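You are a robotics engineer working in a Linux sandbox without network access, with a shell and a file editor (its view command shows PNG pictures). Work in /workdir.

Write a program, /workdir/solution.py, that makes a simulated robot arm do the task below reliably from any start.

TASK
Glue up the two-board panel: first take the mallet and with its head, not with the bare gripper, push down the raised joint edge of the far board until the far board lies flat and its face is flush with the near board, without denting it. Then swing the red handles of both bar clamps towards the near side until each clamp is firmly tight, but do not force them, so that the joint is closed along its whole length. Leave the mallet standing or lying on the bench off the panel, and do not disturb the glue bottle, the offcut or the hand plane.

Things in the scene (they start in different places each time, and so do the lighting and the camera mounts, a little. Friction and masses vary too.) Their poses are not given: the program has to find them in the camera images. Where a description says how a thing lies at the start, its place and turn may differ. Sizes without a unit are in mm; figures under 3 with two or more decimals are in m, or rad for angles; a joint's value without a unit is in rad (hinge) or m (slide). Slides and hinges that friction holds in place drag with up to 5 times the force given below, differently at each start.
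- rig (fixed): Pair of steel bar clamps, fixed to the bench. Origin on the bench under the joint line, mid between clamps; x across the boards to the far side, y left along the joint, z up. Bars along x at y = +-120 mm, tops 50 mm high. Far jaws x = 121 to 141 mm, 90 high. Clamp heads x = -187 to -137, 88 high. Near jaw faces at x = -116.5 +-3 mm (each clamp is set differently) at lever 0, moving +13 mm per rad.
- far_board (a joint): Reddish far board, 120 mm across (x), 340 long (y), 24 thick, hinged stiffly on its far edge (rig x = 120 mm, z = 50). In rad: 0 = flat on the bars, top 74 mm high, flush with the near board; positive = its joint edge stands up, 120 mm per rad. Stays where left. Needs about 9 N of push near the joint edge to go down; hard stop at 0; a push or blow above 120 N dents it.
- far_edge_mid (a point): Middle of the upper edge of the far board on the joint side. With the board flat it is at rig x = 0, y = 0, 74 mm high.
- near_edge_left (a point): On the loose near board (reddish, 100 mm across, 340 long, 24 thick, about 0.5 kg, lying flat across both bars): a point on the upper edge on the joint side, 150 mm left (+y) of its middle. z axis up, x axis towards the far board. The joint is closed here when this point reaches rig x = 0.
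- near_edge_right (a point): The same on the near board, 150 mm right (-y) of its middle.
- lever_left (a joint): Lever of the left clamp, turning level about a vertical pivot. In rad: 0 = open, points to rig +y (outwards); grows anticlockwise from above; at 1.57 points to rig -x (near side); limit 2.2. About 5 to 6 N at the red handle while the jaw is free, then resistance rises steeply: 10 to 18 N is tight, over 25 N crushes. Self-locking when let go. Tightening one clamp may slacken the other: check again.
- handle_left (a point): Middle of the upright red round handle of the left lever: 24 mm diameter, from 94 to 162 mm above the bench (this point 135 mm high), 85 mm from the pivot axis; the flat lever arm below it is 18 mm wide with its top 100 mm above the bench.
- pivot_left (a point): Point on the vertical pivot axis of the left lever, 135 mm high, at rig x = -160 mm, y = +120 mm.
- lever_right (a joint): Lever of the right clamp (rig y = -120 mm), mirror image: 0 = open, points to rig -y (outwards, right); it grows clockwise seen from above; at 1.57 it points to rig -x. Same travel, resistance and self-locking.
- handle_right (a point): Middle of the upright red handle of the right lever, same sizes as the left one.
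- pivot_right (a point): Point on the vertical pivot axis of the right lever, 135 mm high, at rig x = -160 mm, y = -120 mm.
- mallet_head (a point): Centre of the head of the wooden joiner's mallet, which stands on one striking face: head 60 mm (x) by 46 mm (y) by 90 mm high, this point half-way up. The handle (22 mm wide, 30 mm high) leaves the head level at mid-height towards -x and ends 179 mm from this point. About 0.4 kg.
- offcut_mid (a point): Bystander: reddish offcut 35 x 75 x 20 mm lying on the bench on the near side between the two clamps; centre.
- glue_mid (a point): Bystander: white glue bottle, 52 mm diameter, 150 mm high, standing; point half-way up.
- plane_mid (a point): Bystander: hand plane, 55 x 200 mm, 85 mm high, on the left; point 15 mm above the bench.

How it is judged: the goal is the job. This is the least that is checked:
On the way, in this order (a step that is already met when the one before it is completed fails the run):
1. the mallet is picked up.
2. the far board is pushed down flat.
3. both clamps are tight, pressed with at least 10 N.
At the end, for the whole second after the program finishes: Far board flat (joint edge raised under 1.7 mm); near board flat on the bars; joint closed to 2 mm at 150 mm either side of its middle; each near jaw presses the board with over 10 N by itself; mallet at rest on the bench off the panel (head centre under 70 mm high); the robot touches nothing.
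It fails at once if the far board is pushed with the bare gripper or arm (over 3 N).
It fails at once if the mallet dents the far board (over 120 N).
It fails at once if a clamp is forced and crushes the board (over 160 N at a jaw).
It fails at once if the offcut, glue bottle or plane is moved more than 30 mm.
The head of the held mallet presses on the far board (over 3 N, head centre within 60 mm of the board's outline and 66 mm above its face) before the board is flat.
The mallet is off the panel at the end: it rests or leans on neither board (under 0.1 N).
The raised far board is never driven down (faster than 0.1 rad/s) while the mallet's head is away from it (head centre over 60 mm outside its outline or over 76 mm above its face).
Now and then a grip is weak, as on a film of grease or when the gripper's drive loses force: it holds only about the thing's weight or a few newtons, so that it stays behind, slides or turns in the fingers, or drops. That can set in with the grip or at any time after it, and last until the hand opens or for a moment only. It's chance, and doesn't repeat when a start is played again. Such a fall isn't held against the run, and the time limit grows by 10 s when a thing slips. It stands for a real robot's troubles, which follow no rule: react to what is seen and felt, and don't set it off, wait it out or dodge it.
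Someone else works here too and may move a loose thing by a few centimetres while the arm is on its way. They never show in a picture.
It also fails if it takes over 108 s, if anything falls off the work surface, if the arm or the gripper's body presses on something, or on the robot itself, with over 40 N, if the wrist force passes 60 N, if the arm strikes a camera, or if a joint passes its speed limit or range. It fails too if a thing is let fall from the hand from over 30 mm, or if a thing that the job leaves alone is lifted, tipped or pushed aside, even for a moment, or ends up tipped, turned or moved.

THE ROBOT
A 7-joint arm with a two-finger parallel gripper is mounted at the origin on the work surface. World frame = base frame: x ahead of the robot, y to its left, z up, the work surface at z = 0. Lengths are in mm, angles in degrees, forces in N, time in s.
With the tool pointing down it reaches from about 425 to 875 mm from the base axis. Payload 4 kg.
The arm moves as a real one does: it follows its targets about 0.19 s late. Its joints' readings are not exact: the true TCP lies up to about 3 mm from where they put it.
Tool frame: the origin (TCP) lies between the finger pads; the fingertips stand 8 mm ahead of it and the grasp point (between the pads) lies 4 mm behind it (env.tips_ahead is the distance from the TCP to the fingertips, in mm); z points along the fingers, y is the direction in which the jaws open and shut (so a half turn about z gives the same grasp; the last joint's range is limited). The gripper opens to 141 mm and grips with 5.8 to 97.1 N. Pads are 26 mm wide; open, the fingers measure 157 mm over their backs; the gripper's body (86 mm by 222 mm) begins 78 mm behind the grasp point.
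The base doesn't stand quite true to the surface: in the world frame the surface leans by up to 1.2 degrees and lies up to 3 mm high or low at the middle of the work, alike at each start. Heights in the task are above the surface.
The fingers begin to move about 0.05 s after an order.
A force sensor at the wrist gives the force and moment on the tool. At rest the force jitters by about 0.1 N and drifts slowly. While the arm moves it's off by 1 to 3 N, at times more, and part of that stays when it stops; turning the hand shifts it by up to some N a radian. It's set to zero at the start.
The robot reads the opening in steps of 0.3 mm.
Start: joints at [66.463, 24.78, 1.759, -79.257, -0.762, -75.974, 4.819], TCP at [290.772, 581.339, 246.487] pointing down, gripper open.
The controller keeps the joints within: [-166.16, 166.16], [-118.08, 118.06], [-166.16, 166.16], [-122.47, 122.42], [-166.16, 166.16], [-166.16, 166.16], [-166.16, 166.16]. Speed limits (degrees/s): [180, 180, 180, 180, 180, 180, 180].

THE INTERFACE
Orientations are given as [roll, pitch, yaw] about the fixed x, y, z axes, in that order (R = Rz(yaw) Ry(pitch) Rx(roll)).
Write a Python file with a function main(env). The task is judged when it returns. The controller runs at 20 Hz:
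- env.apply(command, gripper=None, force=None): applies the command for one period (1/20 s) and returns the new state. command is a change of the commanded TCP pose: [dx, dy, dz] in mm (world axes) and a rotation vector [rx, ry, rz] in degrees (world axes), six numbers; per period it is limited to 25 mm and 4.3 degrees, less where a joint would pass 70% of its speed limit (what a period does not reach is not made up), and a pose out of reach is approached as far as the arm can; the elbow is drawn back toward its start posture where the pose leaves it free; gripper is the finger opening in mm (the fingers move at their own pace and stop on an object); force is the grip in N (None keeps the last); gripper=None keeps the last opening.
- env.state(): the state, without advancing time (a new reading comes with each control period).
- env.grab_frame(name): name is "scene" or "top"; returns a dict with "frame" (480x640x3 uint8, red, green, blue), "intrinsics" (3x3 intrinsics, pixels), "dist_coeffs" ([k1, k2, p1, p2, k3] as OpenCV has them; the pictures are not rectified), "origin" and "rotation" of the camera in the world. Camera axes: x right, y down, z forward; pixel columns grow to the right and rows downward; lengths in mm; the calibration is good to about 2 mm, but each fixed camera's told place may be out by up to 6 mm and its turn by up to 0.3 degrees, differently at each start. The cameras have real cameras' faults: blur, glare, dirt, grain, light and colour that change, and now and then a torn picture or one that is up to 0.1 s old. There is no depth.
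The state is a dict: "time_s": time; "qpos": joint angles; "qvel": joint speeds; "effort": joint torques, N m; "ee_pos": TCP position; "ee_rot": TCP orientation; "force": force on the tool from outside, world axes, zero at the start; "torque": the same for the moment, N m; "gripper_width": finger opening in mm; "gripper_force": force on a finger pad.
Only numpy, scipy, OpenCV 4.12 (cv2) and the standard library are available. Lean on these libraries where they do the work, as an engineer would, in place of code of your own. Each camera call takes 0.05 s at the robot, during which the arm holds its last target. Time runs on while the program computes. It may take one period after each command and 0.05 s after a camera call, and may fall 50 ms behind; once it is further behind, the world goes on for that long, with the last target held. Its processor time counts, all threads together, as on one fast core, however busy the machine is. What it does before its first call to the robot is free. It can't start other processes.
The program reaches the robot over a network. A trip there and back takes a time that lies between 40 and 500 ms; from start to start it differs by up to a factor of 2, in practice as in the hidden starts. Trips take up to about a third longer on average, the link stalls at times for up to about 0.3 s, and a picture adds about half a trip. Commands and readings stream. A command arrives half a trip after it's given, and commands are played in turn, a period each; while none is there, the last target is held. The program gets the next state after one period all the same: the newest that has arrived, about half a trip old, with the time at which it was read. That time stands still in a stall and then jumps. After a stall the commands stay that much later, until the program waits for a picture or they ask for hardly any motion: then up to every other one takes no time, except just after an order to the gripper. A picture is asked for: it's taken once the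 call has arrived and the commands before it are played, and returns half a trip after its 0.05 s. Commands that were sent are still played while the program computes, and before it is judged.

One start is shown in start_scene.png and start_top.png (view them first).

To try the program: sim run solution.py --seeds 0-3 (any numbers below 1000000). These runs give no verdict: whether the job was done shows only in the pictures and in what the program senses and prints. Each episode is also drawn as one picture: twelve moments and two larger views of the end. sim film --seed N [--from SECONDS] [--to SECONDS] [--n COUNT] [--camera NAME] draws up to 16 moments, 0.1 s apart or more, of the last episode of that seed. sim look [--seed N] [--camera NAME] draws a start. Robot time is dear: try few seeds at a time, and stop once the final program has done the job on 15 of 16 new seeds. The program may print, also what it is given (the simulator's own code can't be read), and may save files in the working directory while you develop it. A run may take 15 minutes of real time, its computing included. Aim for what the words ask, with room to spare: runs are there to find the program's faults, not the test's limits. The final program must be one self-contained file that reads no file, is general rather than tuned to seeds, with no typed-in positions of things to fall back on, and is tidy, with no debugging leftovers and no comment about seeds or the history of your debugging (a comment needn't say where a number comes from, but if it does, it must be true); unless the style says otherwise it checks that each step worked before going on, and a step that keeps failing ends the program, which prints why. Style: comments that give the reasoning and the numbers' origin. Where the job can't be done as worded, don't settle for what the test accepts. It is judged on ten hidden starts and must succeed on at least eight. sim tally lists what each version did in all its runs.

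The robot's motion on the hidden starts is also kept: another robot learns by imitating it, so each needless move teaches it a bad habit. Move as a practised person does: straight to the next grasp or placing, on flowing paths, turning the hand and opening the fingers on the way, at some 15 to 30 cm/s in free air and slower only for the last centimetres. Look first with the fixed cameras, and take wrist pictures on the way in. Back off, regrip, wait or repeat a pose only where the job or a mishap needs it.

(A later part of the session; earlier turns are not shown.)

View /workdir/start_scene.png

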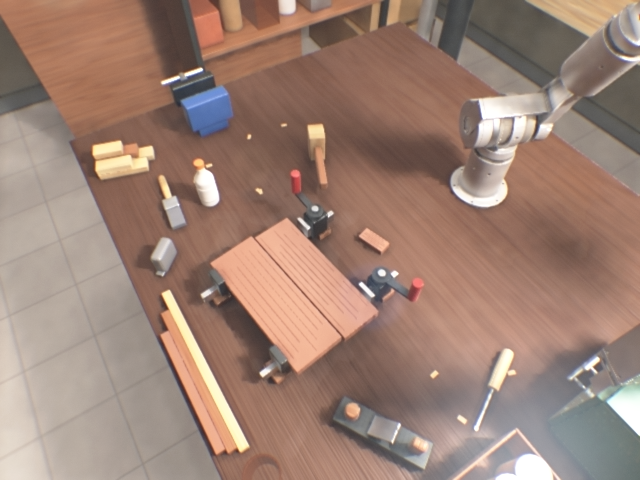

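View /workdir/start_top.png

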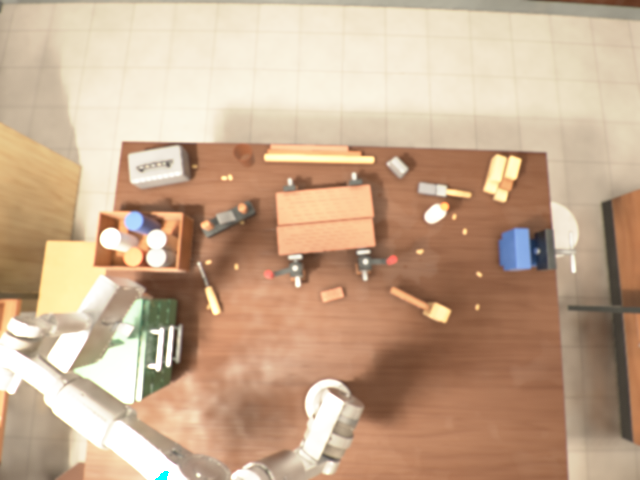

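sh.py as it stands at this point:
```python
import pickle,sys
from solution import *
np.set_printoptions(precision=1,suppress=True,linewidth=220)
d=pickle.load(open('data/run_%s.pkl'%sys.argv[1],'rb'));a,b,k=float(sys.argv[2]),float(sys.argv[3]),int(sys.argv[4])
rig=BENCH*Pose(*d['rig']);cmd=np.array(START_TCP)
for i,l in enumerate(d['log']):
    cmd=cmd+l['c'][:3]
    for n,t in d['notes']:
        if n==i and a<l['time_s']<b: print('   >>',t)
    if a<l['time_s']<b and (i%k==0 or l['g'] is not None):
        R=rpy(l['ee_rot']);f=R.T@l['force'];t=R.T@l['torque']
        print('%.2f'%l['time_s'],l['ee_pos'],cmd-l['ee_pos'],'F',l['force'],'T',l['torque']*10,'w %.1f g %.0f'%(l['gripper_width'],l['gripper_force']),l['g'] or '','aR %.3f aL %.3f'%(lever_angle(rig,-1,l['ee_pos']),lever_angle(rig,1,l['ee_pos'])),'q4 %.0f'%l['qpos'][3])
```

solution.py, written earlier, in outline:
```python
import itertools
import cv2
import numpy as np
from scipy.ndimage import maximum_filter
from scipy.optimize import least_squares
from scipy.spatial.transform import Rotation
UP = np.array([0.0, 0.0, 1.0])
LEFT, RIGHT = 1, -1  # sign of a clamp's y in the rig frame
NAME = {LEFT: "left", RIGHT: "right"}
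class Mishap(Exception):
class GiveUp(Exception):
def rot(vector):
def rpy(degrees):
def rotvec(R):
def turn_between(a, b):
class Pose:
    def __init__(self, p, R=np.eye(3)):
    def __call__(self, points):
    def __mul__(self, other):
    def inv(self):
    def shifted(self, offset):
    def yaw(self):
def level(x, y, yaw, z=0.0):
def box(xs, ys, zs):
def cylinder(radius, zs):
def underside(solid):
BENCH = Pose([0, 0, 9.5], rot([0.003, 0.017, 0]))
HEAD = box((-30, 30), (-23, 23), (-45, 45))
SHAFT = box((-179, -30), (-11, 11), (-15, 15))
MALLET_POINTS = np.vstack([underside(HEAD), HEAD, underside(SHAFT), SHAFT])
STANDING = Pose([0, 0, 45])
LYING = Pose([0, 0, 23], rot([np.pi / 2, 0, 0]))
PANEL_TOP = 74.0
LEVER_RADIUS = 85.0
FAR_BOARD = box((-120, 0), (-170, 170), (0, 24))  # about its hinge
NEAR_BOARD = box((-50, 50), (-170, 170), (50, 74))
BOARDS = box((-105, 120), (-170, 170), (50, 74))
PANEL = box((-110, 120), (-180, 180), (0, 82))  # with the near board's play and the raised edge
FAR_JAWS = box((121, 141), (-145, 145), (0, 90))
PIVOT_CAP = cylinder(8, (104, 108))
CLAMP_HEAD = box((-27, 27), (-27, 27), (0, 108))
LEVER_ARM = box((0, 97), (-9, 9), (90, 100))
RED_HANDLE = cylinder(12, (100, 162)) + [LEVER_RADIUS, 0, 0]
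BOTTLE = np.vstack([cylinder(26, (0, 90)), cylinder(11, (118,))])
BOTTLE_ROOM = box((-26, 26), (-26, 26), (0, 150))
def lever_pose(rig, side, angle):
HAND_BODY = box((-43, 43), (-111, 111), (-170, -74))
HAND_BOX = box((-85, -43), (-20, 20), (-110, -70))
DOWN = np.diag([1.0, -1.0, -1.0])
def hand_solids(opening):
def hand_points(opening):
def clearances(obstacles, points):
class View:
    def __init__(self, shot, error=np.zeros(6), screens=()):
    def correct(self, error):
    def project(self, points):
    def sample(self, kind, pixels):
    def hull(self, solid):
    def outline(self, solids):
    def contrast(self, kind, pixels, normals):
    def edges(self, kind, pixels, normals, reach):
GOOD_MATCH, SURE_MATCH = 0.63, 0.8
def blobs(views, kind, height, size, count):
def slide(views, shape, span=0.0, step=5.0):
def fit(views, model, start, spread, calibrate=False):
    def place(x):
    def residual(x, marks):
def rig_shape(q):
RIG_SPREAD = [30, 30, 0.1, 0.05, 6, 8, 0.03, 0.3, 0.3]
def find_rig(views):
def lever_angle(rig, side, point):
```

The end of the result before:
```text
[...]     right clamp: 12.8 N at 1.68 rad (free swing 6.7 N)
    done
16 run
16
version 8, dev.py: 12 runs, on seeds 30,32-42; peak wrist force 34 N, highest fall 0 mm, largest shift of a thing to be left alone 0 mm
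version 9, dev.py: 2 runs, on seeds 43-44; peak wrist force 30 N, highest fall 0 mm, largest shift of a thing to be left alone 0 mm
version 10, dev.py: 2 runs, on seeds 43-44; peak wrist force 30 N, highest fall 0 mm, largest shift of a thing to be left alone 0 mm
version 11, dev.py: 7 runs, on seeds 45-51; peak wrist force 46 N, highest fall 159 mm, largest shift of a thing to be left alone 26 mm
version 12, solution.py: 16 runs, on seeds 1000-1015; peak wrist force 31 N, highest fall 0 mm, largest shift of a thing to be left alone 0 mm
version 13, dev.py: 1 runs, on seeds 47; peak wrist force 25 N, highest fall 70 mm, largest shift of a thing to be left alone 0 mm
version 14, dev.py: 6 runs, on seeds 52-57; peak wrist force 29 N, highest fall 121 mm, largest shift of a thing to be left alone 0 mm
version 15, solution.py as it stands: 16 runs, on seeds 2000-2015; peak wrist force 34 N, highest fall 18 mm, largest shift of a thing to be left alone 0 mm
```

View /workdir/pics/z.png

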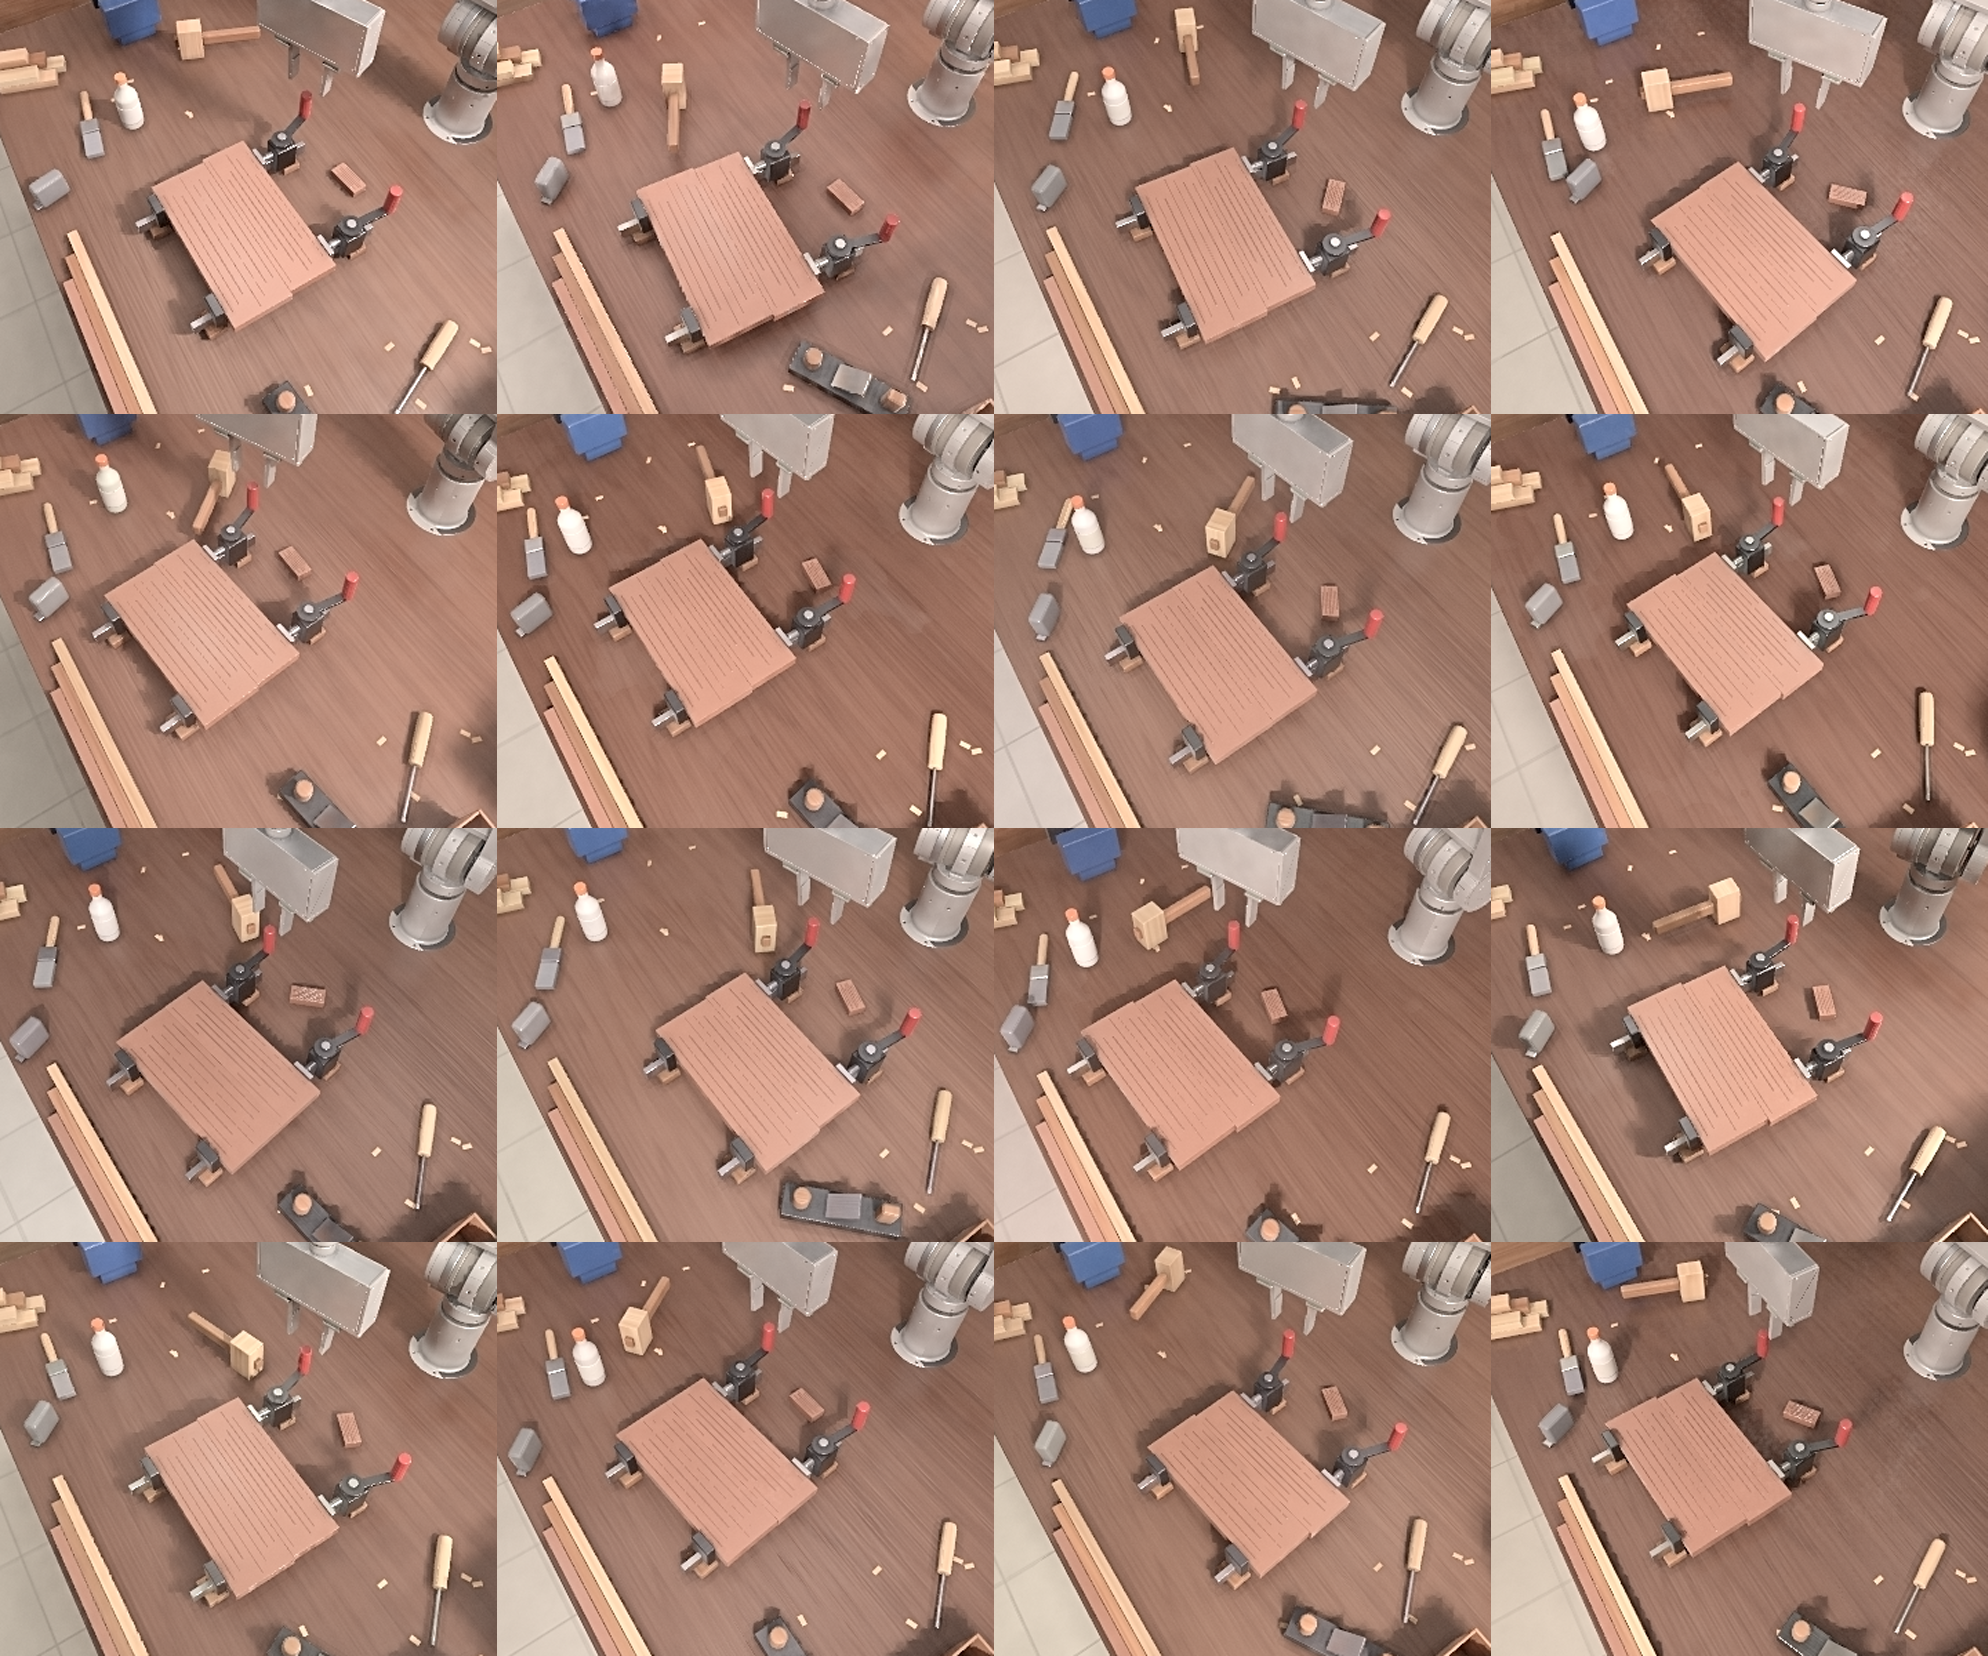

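```bash
cd /workdir; sim tally | cut -c1-200; . mk.sh; mk "[]"; sim run dev.py --seeds 2006,2008 | grep -E "seed|tag|peaks"; sim tally | tail -1; python3 - <<'E'
import pickle,glob,os,numpy as np
np.set_printoptions(precision=1,suppress=True,linewidth=200)
for f in sorted(glob.glob('data/run_*.pkl'),key=os.path.getmtime)[-2:]:
    d=pickle.load(open(f,'rb'));L=d['log'];print(f)
    k=[i for i,l in enumerate(L) if l['g']==0][0];r=[i for i,l in enumerate(L) if i>k and l['g']][0]
    print('grasp',L[k+14]['ee_pos'])
    for l in L[r-24:r+12:3]: print('%.2f'%l['time_s'],l['ee_pos'],l['force'],l['gripper_width'],round(l['gripper_force']))
E
```

```text
versions 1-3: 34 runs
version 4, dev.py: 4 runs, on seeds 0-3; peak wrist force 27 N, highest fall 0 mm, largest shift of a thing to be left alone 0 mm
version 5, dev.py: 12 runs, on seeds 4-15; peak wrist force 39 N, highest fall 0 mm, largest shift of a thing to be left alone 0 mm
version 6, dev.py: 8 runs, on seeds 16-23; peak wrist force 52 N, highest fall 88 mm, largest shift of a thing to be left alone 0 mm
version 7, dev.py: 8 runs, on seeds 24-31; peak wrist force 58 N, highest fall 105 mm, largest shift of a thing to be left alone 0 mm
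version 8, dev.py: 12 runs, on seeds 30,32-42; peak wrist force 34 N, highest fall 0 mm, largest shift of a thing to be left alone 0 mm
version 9, dev.py: 2 runs, on seeds 43-44; peak wrist force 30 N, highest fall 0 mm, largest shift of a thing to be left alone 0 mm
version 10, dev.py: 2 runs, on seeds 43-44; peak wrist force 30 N, highest fall 0 mm, largest shift of a thing to be left alone 0 mm
version 11, dev.py: 7 runs, on seeds 45-51; peak wrist force 46 N, highest fall 159 mm, largest shift of a thing to be left alone 26 mm
version 12, solution.py: 16 runs, on seeds 1000-1015; peak wrist force 31 N, highest fall 0 mm, largest shift of a thing to be left alone 0 mm
version 13, dev.py: 1 runs, on seeds 47; peak wrist force 25 N, highest fall 70 mm, largest shift of a thing to be left alone 0 mm
version 14, dev.py: 6 runs, on seeds 52-57; peak wrist force 29 N, highest fall 121 mm, largest shift of a thing to be left alone 0 mm
version 15, solution.py as it stands: 16 runs, on seeds 2000-2015; peak wrist force 34 N, highest fall 18 mm, largest shift of a thing to be left alone 0 mm
seed 2006: ran (37.88 s, 0.57 s of it while the program computed)
  peaks (forces smoothed over 0.04 s; joint_speed as a share of its limit): {'wrist_N': 34.58, 'joint_speed': 0.56}; upsets: ['mallet was moved 24 mm at 3.6 s']
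    tag 624_56
seed 2008: ran (39.63 s, 0.37 s of it while the program computed)
  peaks (forces smoothed over 0.04 s; joint_speed as a share of its limit): {'wrist_N': 31.68, 'joint_speed': 0.56}
    tag 632_62
seed 2006 drawn, picture: /workdir/pics/film_130_2006.png
seed 2008 drawn, picture: /workdir/pics/film_130_2008.png
version 16, dev.py: 2 runs, on seeds 2006,2008; peak wrist force 35 N, highest fall 18 mm, largest shift of a thing to be left alone 0 mm
data/run_632_62.pkl
grasp [ 366.3 -231.5   72.7]
16.90 [ 367.1 -232.9   93.7] [-0.5 -0.  -5. ] 45.832 94
17.04 [ 366.7 -232.8   89.4] [-0.9  0.3 -5.2] 45.832 94
17.20 [ 366.9 -232.3   85. ] [ 0.2  1.1 -4.9] 45.832 94
17.35 [ 367.8 -232.5   81. ] [-0.6  0.1 -3.8] 45.832 94
17.49 [ 367.5 -232.2   77.5] [ 0.  -0.  -4.2] 45.832 94
17.65 [ 367.1 -232.    75.3] [-0.   0.7 -4.8] 45.832 94
17.79 [ 367.  -231.9   74.2] [ 0.2 -0.2 -4.7] 45.832 94
17.94 [ 366.9 -231.8   73.1] [-0.6 -0.2 -4.8] 45.832 94
18.09 [ 367.  -231.5   72.7] [-0.8 -0.2  7.3] 45.832 94
18.24 [ 367.1 -231.3   72.6] [-0.5  0.6 17.1] 45.832 94
18.40 [ 367.2 -231.3   72.5] [-3.1  2.8 26.8] 45.832 94
18.55 [ 368.5 -230.6   69.8] [ 1.  -0.3  0.3] 56.616 0
data/run_624_56.pkl
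grasp [ 447.7 -193.6   70.4]
15.88 [565.3 -69.6 316.9] [ 0.8 -0.1 -2.4] 46.843 92
16.15 [ 527.  -118.7  306.1] [-1.8 -5.4 -6.2] 46.843 92
16.31 [ 522.6 -117.4  302.3] [ 1.2  0.9 -2. ] 46.843 92
16.45 [ 511.1 -123.1  292.2] [ 1.   2.  -3.4] 46.843 92
16.60 [ 493.2 -146.9  275.9] [-1.5 -0.  -4.5] 46.843 92
16.76 [ 476.7 -167.4  251.6] [ 0.1 -1.8 -3.7] 46.843 92
16.91 [ 466.4 -178.5  222.4] [ 0.7  0.3 -4. ] 46.843 92
17.05 [ 459.7 -185.3  189.1] [-0.2  0.5 -5.5] 46.843 92
17.21 [ 462.  -197.   160.7] [12.4 -9.2  5.2] 46.843 93
17.36 [ 449.6 -194.3  120.6] [ 2.   1.1 -6.1] 46.843 92
17.50 [ 450.  -197.1  103.8] [ 0.1 -0.1 -4. ] 46.843 92
17.65 [ 449.6 -196.6   96.4] [ 1.3 -3.8 -5.2] 56.616 0
```

```bash
cd /workdir; python3 sh.py 624_56 4.5 18.2 2 | cut -c1-125 | awk 'NR<50 || $1>14.3'; sim film --seed 2006 --from 16.4 --to 18.6 --n 12; python3 - <<'E'
import pickle
from solution import *
d=pickle.load(open('data/run_624_56.pkl','rb'));rig=Pose(*d['rig'])
vs=[View(p[2]) for p in d['pics'][:2]];q=find_rig(vs)[1];print(q,lever_pose(rig,-1,q[8])([85,0,0]),d['home'],d['bottle'])
print([ (round(l['time_s'],2),coordinates(Pose(l['ee_pos'],rpy(l['ee_rot'])))[3:].round(2)) for l in d['log'][60:380:20]])
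E
```

```text
4.58 [ 432.3 -213.8  154.1] [ 2.9  3.2 -2.6] F [ 0.3 -0.1 -0.6] T [-3.4  4.6  0.1] w 100.1 g 0 100.0 aR 0.277 aL 3.035 q4 -11
4.67 [ 433.2 -213.   152.8] [ 5.8  6.6 -1.4] F [-0.1  0.4 -0.4] T [-3.4  4.5  0.2] w 100.1 g 0  aR 0.272 aL 3.037 q4 -110
4.78 [ 434.1 -212.   152.1] [10.7 12.1 -3.3] F [-0.4 -0.7  0.1] T [-3.7  4.7  0.2] w 100.1 g 0  aR 0.268 aL 3.039 q4 -110
4.88 [ 436.2 -209.8  151. ] [ 11.4  13.4 -14. ] F [-0.6 -0.9  0.1] T [-3.8  4.8 -0. ] w 100.1 g 0  aR 0.257 aL 3.044 q4 -110
4.97 [ 439.8 -205.7  149.2] [  8.6  10.6 -29.4] F [ 0.4 -0.3  0.2] T [-3.3  4.5  0.2] w 100.1 g 0  aR 0.239 aL 3.053 q4 -110
5.08 [ 444.5 -199.8  145. ] [  3.8   4.8 -37.6] F [-1.1 -1.3  0.3] T [-3.2  4.5  0.2] w 100.1 g 0  aR 0.213 aL 3.065 q4 -110
5.17 [ 449.  -193.2  134.2] [ -0.7  -1.7 -33. ] F [0.7 0.9 0.7] T [-1.7  3.   0.4] w 100.1 g 0  aR 0.187 aL 3.077 q4 -111
5.28 [ 449.1 -193.5  120.2] [ -0.9  -1.5 -22.2] F [ 0.5 -0.9  0.1] T [-3.8  3.9  0.1] w 100.1 g 0  aR 0.184 aL 3.078 q4 -111
5.38 [ 448.7 -193.9  109.4] [ -0.5  -1.1 -14.5] F [-0.5 -0.7  0.3] T [-3.8  4.1  0.1] w 100.1 g 0  aR 0.185 aL 3.077 q4 -111
5.47 [ 448.3 -194.6  102.8] [ -0.2  -0.3 -11.1] F [ 0.3 -0.5 -0.5] T [-3.8  4.   0.1] w 100.1 g 0  aR 0.186 aL 3.077 q4 -111
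5.58 [ 448.  -195.5   98.5] [ 0.1  0.6 -9.9] F [ 0.5 -1.3 -0.9] T [-3.7  3.8  0.1] w 100.1 g 0  aR 0.187 aL 3.076 q4 -111
5.67 [ 447.7 -196.2   95. ] [ 0.3  1.3 -9.6] F [ 0.1 -0.6 -0.1] T [-3.6  3.9  0.2] w 100.1 g 0  aR 0.188 aL 3.075 q4 -111
5.77 [ 447.5 -196.7   92. ] [ 0.4  1.7 -9.7] F [ 0.7 -0.7  0.1] T [-3.7  3.7  0. ] w 100.1 g 0  aR 0.189 aL 3.075 q4 -111
5.87 [ 447.4 -196.9   88.8] [ 0.5  1.9 -9.7] F [-0.  -0.1  0.2] T [-3.6  3.8  0.1] w 100.1 g 0  aR 0.189 aL 3.075 q4 -111
5.97 [ 447.7 -196.    85.4] [ 0.1  1.1 -9.4] F [0.1 0.4 0.6] T [-3.7  3.6  0.2] w 100.1 g 0  aR 0.187 aL 3.076 q4 -111
6.07 [ 447.9 -195.5   82.5] [-0.2  0.6 -9.6] F [ 0.2  0.1 -0.1] T [-3.7  3.6  0. ] w 100.1 g 0  aR 0.186 aL 3.077 q4 -111
6.17 [ 448.1 -195.    79.3] [-0.3  0.1 -8. ] F [-0.2 -0.2 -0.2] T [-3.8  3.5  0.1] w 100.1 g 0  aR 0.184 aL 3.077 q4 -111
6.27 [ 448.1 -194.8   76.2] [-0.3 -0.1 -4.8] F [ 0.2 -0.4 -0.9] T [-3.8  3.6  0.1] w 100.1 g 0  aR 0.184 aL 3.077 q4 -111
6.38 [ 447.9 -194.7   73.1] [-0.1 -0.2 -1.8] F [ 0.4 -0.1 -1.1] T [-3.9  3.5  0.1] w 93.3 g 0  aR 0.186 aL 3.077 q4 -111
6.47 [ 447.8 -194.8   72. ] [-0.1 -0.1 -0.7] F [ 0.2  0.1 -0.4] T [-3.9  3.6  0.1] w 81.2 g 0  aR 0.186 aL 3.077 q4 -111
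6.58 [ 447.7 -194.8   71.2] [ 0.  -0.1  0.1] F [-0.1  0.1 -0.4] T [-3.9  3.4  0.2] w 66.1 g 0  aR 0.187 aL 3.076 q4 -111
6.67 [ 447.1 -193.4   70.6] [ 0.7 -1.4  0.7] F [-0.2  1.1  0.4] T [-1.4  4.5  1. ] w 52.9 g 1  aR 0.193 aL 3.075 q4 -112
6.76 [ 447.7 -193.5   70.4] [ 0.  -1.4  0.9] F [-1.4 -0.2  9.1] T [-0.4  1.6  0.6] w 46.8 g 93  aR 0.188 aL 3.076 q4 -112
6.95 [ 447.7 -193.6   70.4] [-0.5 -1.9  4. ] F [-0.7  0.3  6. ] T [-0.3  1.5  0.8] w 46.8 g 93  aR 0.188 aL 3.076 q4 -112
7.04 [ 447.7 -193.6   70.4] [-1.9 -3.5 13.2] F [-0.4  0.2  4.9] T [-0.6  1.5  0.7] w 46.8 g 93  aR 0.188 aL 3.076 q4 -112
7.15 [ 447.6 -193.9   70.7] [-4.2 -6.  28.3] F [ 0.4 -0.8 -4.6] T [-7.1  5.3 -0.1] w 46.8 g 92  aR 0.189 aL 3.076 q4 -112
7.25 [ 447.2 -194.1   75.5] [-7.3 -9.6 44.9] F [ 1.  -1.  -5.5] T [-5.6  4.9  0.2] w 46.8 g 92  aR 0.192 aL 3.075 q4 -112
7.34 [ 446.3 -195.2   85.4] [-10.6 -13.2  61.3] F [ 1.1 -0.7 -5.3] T [-5.6  5.4  0.2] w 46.8 g 92  aR 0.199 aL 3.072 q4 -112
7.45 [ 443.6 -199.   103.3] [-12.  -14.   70.3] F [-0.7 -0.3 -4.8] T [-5.6  5.7  0. ] w 46.8 g 92  aR 0.216 aL 3.064 q4 -112
7.54 [ 439.9 -203.3  122.1] [-10.8 -12.6  77.7] F [-0.6 -0.3 -4.4] T [-5.9  5.2 -0.3] w 46.8 g 92  aR 0.238 aL 3.054 q4 -112
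7.65 [ 433.1 -207.   146.9] [-3.3 -8.3 76.2] F [-1.2  0.5 -3.9] T [-4.7  7.9  0.6] w 46.8 g 92  aR 0.282 aL 3.036 q4 -111
7.75 [ 429.6 -212.1  172.6] [ 4.1  1.2 71.2] F [ 0.1 -2.7 -1.8] T [-5.   7.   0.2] w 46.8 g 92  aR 0.299 aL 3.027 q4 -110
7.84 [ 427.2 -216.   195.5] [13.5 12.6 64.3] F [ 0.4 -2.1 -2.8] T [-6.7  8.1 -0. ] w 46.8 g 92  aR 0.310 aL 3.021 q4 -109
7.95 [ 427.4 -215.8  220.4] [23.8 24.1 52.3] F [-2.   0.  -3.7] T [-6.   8.   0.1] w 46.8 g 92  aR 0.312 aL 3.020 q4 -107
8.04 [ 430.5 -211.9  238.6] [34.8 35.7 43. ] F [-0.2  0.  -4. ] T [-5.9  7.1 -0. ] w 46.8 g 92  aR 0.301 aL 3.026 q4 -106
8.15 [ 437.3 -202.9  255.9] [45.6 46.  33.1] F [-1.1 -0.8 -3.6] T [-5.6  7.6  0.1] w 46.8 g 92  aR 0.274 aL 3.041 q4 -104
8.24 [ 447.  -192.8  267.4] [53.7 55.5 28.9] F [-0.8 -0.2 -4.1] T [-5.5  7.6  0.1] w 46.8 g 92  aR 0.221 aL 3.065 q4 -103
8.35 [ 461.4 -176.7  277.6] [57.1 59.  26.1] F [ 1.5 -1.6 -3.5] T [-5.8  7.3  0. ] w 46.8 g 92  aR 0.122 aL 3.103 q4 -103
8.45 [ 477.4 -158.4  285.4] [59.  60.5 25.8] F [-0.4 -1.  -4.7] T [-5.4  7.3  0.1] w 46.8 g 92  aR -0.033 aL -3.133 q4 -102
8.54 [ 493.9 -140.2  292.2] [60.4 61.9 26.3] F [-0.8 -2.1 -4.9] T [-5.   6.7  0.2] w 46.8 g 92  aR -0.265 aL -3.078 q4 -101
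8.65 [ 513.  -118.3  301.6] [59.1 59.7 24.4] F [-0.1 -0.2 -2.5] T [-4.9  7.   0.2] w 46.8 g 92  aR -0.653 aL -3.008 q4 -100
8.75 [531.  -98.  310.1] [58.9 59.  23.3] F [ 1.7 -1.3 -4.3] T [-4.9  6.7  0.1] w 46.8 g 92  aR -1.072 aL -2.932 q4 -98
8.85 [548.8 -77.7 317.6] [58.9 58.4 23.1] F [ 1.6 -2.1 -6. ] T [-4.3  6.7  0.3] w 46.8 g 92  aR -1.419 aL -2.849 q4 -97
8.95 [566.7 -58.8 325.1] [58.7 58.9 23. ] F [ 2.7 -2.7 -4.2] T [-4.7  7.1  0.2] w 46.8 g 92  aR -1.644 aL -2.758 q4 -95
9.04 [583.7 -41.2 332. ] [56.4 57.6 20.4] F [ 0.2 -0.3 -2. ] T [-4.6  7.   0.3] w 46.8 g 92  aR -1.784 aL -2.665 q4 -93
9.15 [603.5 -20.3 340.2] [49.  50.4 10.9] F [ 2.5  0.8 -4.5] T [-4.4  6.5  0.2] w 46.8 g 92  aR -1.897 aL -2.549 q4 -91
9.23 [617.7  -3.9 345.8] [45.1 45.7 -2.9] F [ 2.2 -1.1 -1.3] T [-4.7  6.2 -0. ] w 46.8 g 92  aR -1.964 aL -2.458 q4 -89
9.34 [633.6  14.7 349.7] [ 36.1  35.1 -21. ] F [ 2.   0.4 -2.5] T [-3.9  5.4  0.2] w 46.8 g 92  aR -2.023 aL -2.353 q4 -87
9.34 [633.6  14.7 349.7] [ 40.2  40.1 -41.3] F [ 2.   0.4 -2.5] T [-3.9  5.4  0.2] w 46.8 g 92  aR -2.023 aL -2.353 q4 -87
   >> far board on its stop, pressed with 26 N
14.41 [676.3  57.2 144. ] [-4.3 -1.1 12.4] F [ 1.9 -0.4  6.3] T [-0.7 -2.2 -0.9] w 46.8 g 93  aR -2.089 aL -2.093 q4 -100
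14.50 [673.4  57.2 144. ] [-3.7 -3.6 24.4] F [1.1 0.1 1.7] T [-1.4  3.5  0.1] w 46.8 g 92  aR -2.096 aL -2.098 q4 -100
14.61 [669.1  57.6 144.9] [-3.  -8.  41.6] F [-0.2 -0.6 -5.7] T [-4.9  8.1  0.3] w 46.8 g 92  aR -2.107 aL -2.106 q4 -100
14.71 [668.1  57.4 152.9] [ -7.7 -14.3  56.9] F [ 1.1  1.4 -4.1] T [-3.9  7.1  0.5] w 46.8 g 92  aR -2.109 aL -2.109 q4 -100
14.80 [667.6  55.1 166.2] [-14.5 -20.3  66.9] F [ 2.8  0.5 -5.2] T [-4.2  6.5  0.3] w 46.8 g 92  aR -2.102 aL -2.119 q4 -99
14.89 [665.1  50.9 183.3] [-20.5 -25.7  70.9] F [ 0.   1.2 -7.6] T [-4.3  6.4  0.2] w 46.8 g 92  aR -2.093 aL -2.140 q4 -99
15.01 [659.3  43.7 208.5] [-24.1 -29.3  63.7] F [-1.2  0.8 -5.9] T [-4.   6.7  0.2] w 46.8 g 92  aR -2.080 aL -2.180 q4 -98
15.10 [653.3  36.3 228.9] [-28.2 -33.4  57.8] F [ 1.1  0.3 -5.6] T [-4.1  6.5  0.2] w 46.8 g 92  aR -2.066 aL -2.221 q4 -97
15.20 [645.2  26.9 249.8] [-31.7 -37.1  49. ] F [ 1.3 -0.6 -5. ] T [-3.8  6.5  0.4] w 46.8 g 92  aR -2.045 aL -2.276 q4 -96
15.31 [635.3  15.  269.3] [-33.5 -38.5  37.9] F [ 1.   0.6 -5.6] T [-3.9  6.5  0.4] w 46.8 g 92  aR -2.015 aL -2.344 q4 -95
15.41 [624.9   2.7 284.3] [-36.7 -41.8  28.7] F [ 1.2  0.2 -3.7] T [-4.1  6.5  0.2] w 46.8 g 92  aR -1.979 aL -2.413 q4 -95
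15.51 [613.7 -10.1 296.3] [-39.5 -45.   19.1] F [ 1.9 -0.4 -4. ] T [-4.   6.2  0.2] w 46.8 g 92  aR -1.934 aL -2.486 q4 -95
15.61 [602.1 -24.1 306.2] [-43.4 -48.6   8.6] F [-0.   1.5 -4.7] T [-3.9  6.8  0.3] w 46.8 g 92  aR -1.873 aL -2.561 q4 -95
15.71 [590.8 -40.  314.4] [-47.6 -50.6  -3.3] F [ 1.3 -0.7 -1.4] T [-3.9  5.5 -0. ] w 46.8 g 92  aR -1.779 aL -2.637 q4 -95
15.80 [577.9 -55.1 317. ] [-49.3 -52.1 -11.9] F [ 1.7  0.2 -1.8] T [-3.9  6.4  0.2] w 46.8 g 92  aR -1.669 aL -2.711 q4 -96
15.88 [565.3 -69.6 316.9] [-50.8 -53.5 -20.4] F [ 0.8 -0.1 -2.4] T [-3.8  6.6  0.2] w 46.8 g 92  aR -1.529 aL -2.779 q4 -96
15.88 [565.3 -69.6 316.9] [-63.8 -68.3 -31.8] F [ 0.8 -0.1 -2.4] T [-3.8  6.6  0.2] w 46.8 g 92  aR -1.529 aL -2.779 q4 -96
15.88 [565.3 -69.6 316.9] [-75.3 -81.2 -45.4] F [ 0.8 -0.1 -2.4] T [-3.8  6.6  0.2] w 46.8 g 92  aR -1.529 aL -2.779 q4 -96
16.21 [ 523.8 -121.7  304.6] [-43.6 -40.  -48.8] F [-0.5 -2.8 -4.9] T [-7.5  8.3 -0.3] w 46.8 g 92  aR -0.738 aL -2.974 q4 -9
16.31 [ 522.6 -117.4  302.3] [-50.7 -53.5 -64.3] F [ 1.2  0.9 -2. ] T [-3.1  5.1  0.3] w 46.8 g 92  aR -0.767 aL -2.975 q4 -1
16.40 [ 517.1 -116.   296.9] [-52.5 -62.7 -79.1] F [ 3.7  5.2 -3.1] T [-0.4  3.9  0.8] w 46.8 g 92  aR -0.725 aL -2.992 q4 -1
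16.51 [ 503.7 -133.   286.1] [-45.1 -52.2 -91.9] F [-0.1  0.4 -4.9] T [-4.7  6.4  0. ] w 46.8 g 92  aR -0.426 aL -3.044 q4 -1
16.60 [ 493.2 -146.9  275.9] [ -39.3  -43.1 -107.4] F [-1.5 -0.  -4.5] T [-4.4  6.2  0.2] w 46.8 g 92  aR -0.237 aL -3.081 q4
16.70 [ 482.3 -160.6  261.3] [ -31.5  -32.3 -119. ] F [-0.4  0.6 -2.3] T [-4.6  6.7  0.3] w 46.8 g 92  aR -0.088 aL -3.117 q4
16.80 [ 473.5 -170.9  244.2] [ -24.3  -23.4 -123.1] F [ 0.2 -0.4 -3.3] T [-4.4  6.4  0. ] w 46.8 g 92  aR 0.005 aL 3.140 q4 -
16.91 [ 466.4 -178.5  222.4] [ -17.8  -16.2 -116.4] F [ 0.7  0.3 -4. ] T [-4.6  6.6  0.2] w 46.8 g 92  aR 0.067 aL 3.120 q4 -
16.99 [ 462.2 -182.8  203.4] [ -13.9  -12.1 -105.9] F [ 0.4  0.3 -4.8] T [-4.7  6.6  0.1] w 46.8 g 92  aR 0.099 aL 3.109 q4 -
17.11 [ 457.2 -187.8  174.3] [ -9.1  -7.1 -80.4] F [ 0.7  0.7 -5.5] T [-4.3  6.3  0.2] w 46.8 g 92  aR 0.133 aL 3.097 q4 -111
17.21 [ 462.  -197.   160.7] [-13.9   2.  -68. ] F [12.4 -9.2  5.2] T [-13.7 -16.   -7.8] w 46.8 g 93 90.843 aR 0.087 aL 3.11
17.31 [ 449.4 -194.1  129. ] [ -1.3  -0.9 -36.2] F [-3.7  2.4 -6.9] T [-2.1 14.2  1.3] w 46.8 g 92  aR 0.182 aL 3.078 q4 -114
17.41 [ 450.5 -195.6  113.5] [ -2.4   0.7 -20.7] F [ 0.7  1.  -4.8] T [-4.7  5.6  0.1] w 46.8 g 92  aR 0.170 aL 3.082 q4 -114
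17.50 [ 450.  -197.1  103.8] [ -1.9   2.2 -11.1] F [ 0.1 -0.1 -4. ] T [-5.4  6.2 -0.1] w 46.8 g 92  aR 0.171 aL 3.081 q4 -114
17.60 [ 449.3 -196.2   97.9] [-1.2  1.3 -5.2] F [-0.4  0.6 -0.1] T [-3.   3.4  0.2] w 50.5 g 0  aR 0.176 aL 3.080 q4 -114
17.78 [ 449.1 -195.8   94.3] [-1.3  0.6 -0.1] F [-0.1  0.  -0.6] T [-3.3  3.4  0. ] w 74.8 g 0  aR 0.177 aL 3.079 q4 -114
17.88 [ 448.8 -195.5   93.6] [-1.8 -0.6  6.1] F [ 0.  -0.2 -0.3] T [-3.3  3.5  0. ] w 87.6 g 0  aR 0.180 aL 3.078 q4 -114
17.98 [ 448.5 -195.4   93.2] [-3.4 -2.9 18.6] F [ 0.3  0.  -0.2] T [-3.3  3.6  0.2] w 90.3 g 0  aR 0.183 aL 3.078 q4 -114
18.08 [ 448.4 -195.3   93. ] [-6.1 -5.9 37.2] F [ 0.2 -0.  -0.2] T [-3.3  3.5  0.1] w 90.7 g 0  aR 0.184 aL 3.077 q4 -114
18.17 [ 448.3 -195.2   93. ] [-9.6 -9.2 61.5] F [ 0.1 -0.  -0.3] T [-3.2  3.5  0.1] w 91.0 g 0 68.0 aR 0.184 aL 3.077 q4 -114
picture: /workdir/pics/part_0_2006.png
[ 6.24394523e+02  5.68462500e+01  2.46897368e-02  5.85113214e-02
 -5.48430170e+01 -1.57724391e+00  5.98232737e-03  1.71178128e-01
  1.81800743e-01] [ 454.10619064 -151.02022516    0.        ] (array([ 446.6148243 , -194.68540051,   45.        ]), array([[ 0.82495027, -0.56520532,  0.        ],
       [ 0.56520532,  0.82495027,  0.        ],
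       [ 0.        ,  0.        ,  1.        ]])) [ 703.75996274 -363.90896644    0.        ]
[(3.73, array([ 0.21, -0.24,  0.69])), (5.08, array([ 0.24, -0.32,  0.6 ])), (6.07, array([ 0.27, -0.26,  0.58])), (7.15, array([ 0.27, -0.25,  0.58])), (8.15, array([ 0.24, -0.32,  0.58])), (9.15, array([ 0.22, -0.32,  0.59])), (10.15, array([ 0.21, -0.33,  0.6 ])), (11.15, array([ 0.21, -0.32,  0.6 ])), (12.15, array([ 0.21, -0.33,  0.6 ])), (13.15, array([ 0.22, -0.33,  0.6 ])), (14.14, array([ 0.22, -0.34,  0.6 ])), (15.2, array([ 0.22, -0.32,  0.6 ])), (16.21, array([ 0.2 , -0.31,  0.59])), (17.21, array([ 0.2 , -0.32,  0.6 ])), (18.28, array([ 0.23, -0.25,  0.59])), (19.28, array([ 0.11, -0.13,  1.02]))]
```

View /workdir/pics/part_0_2006.png

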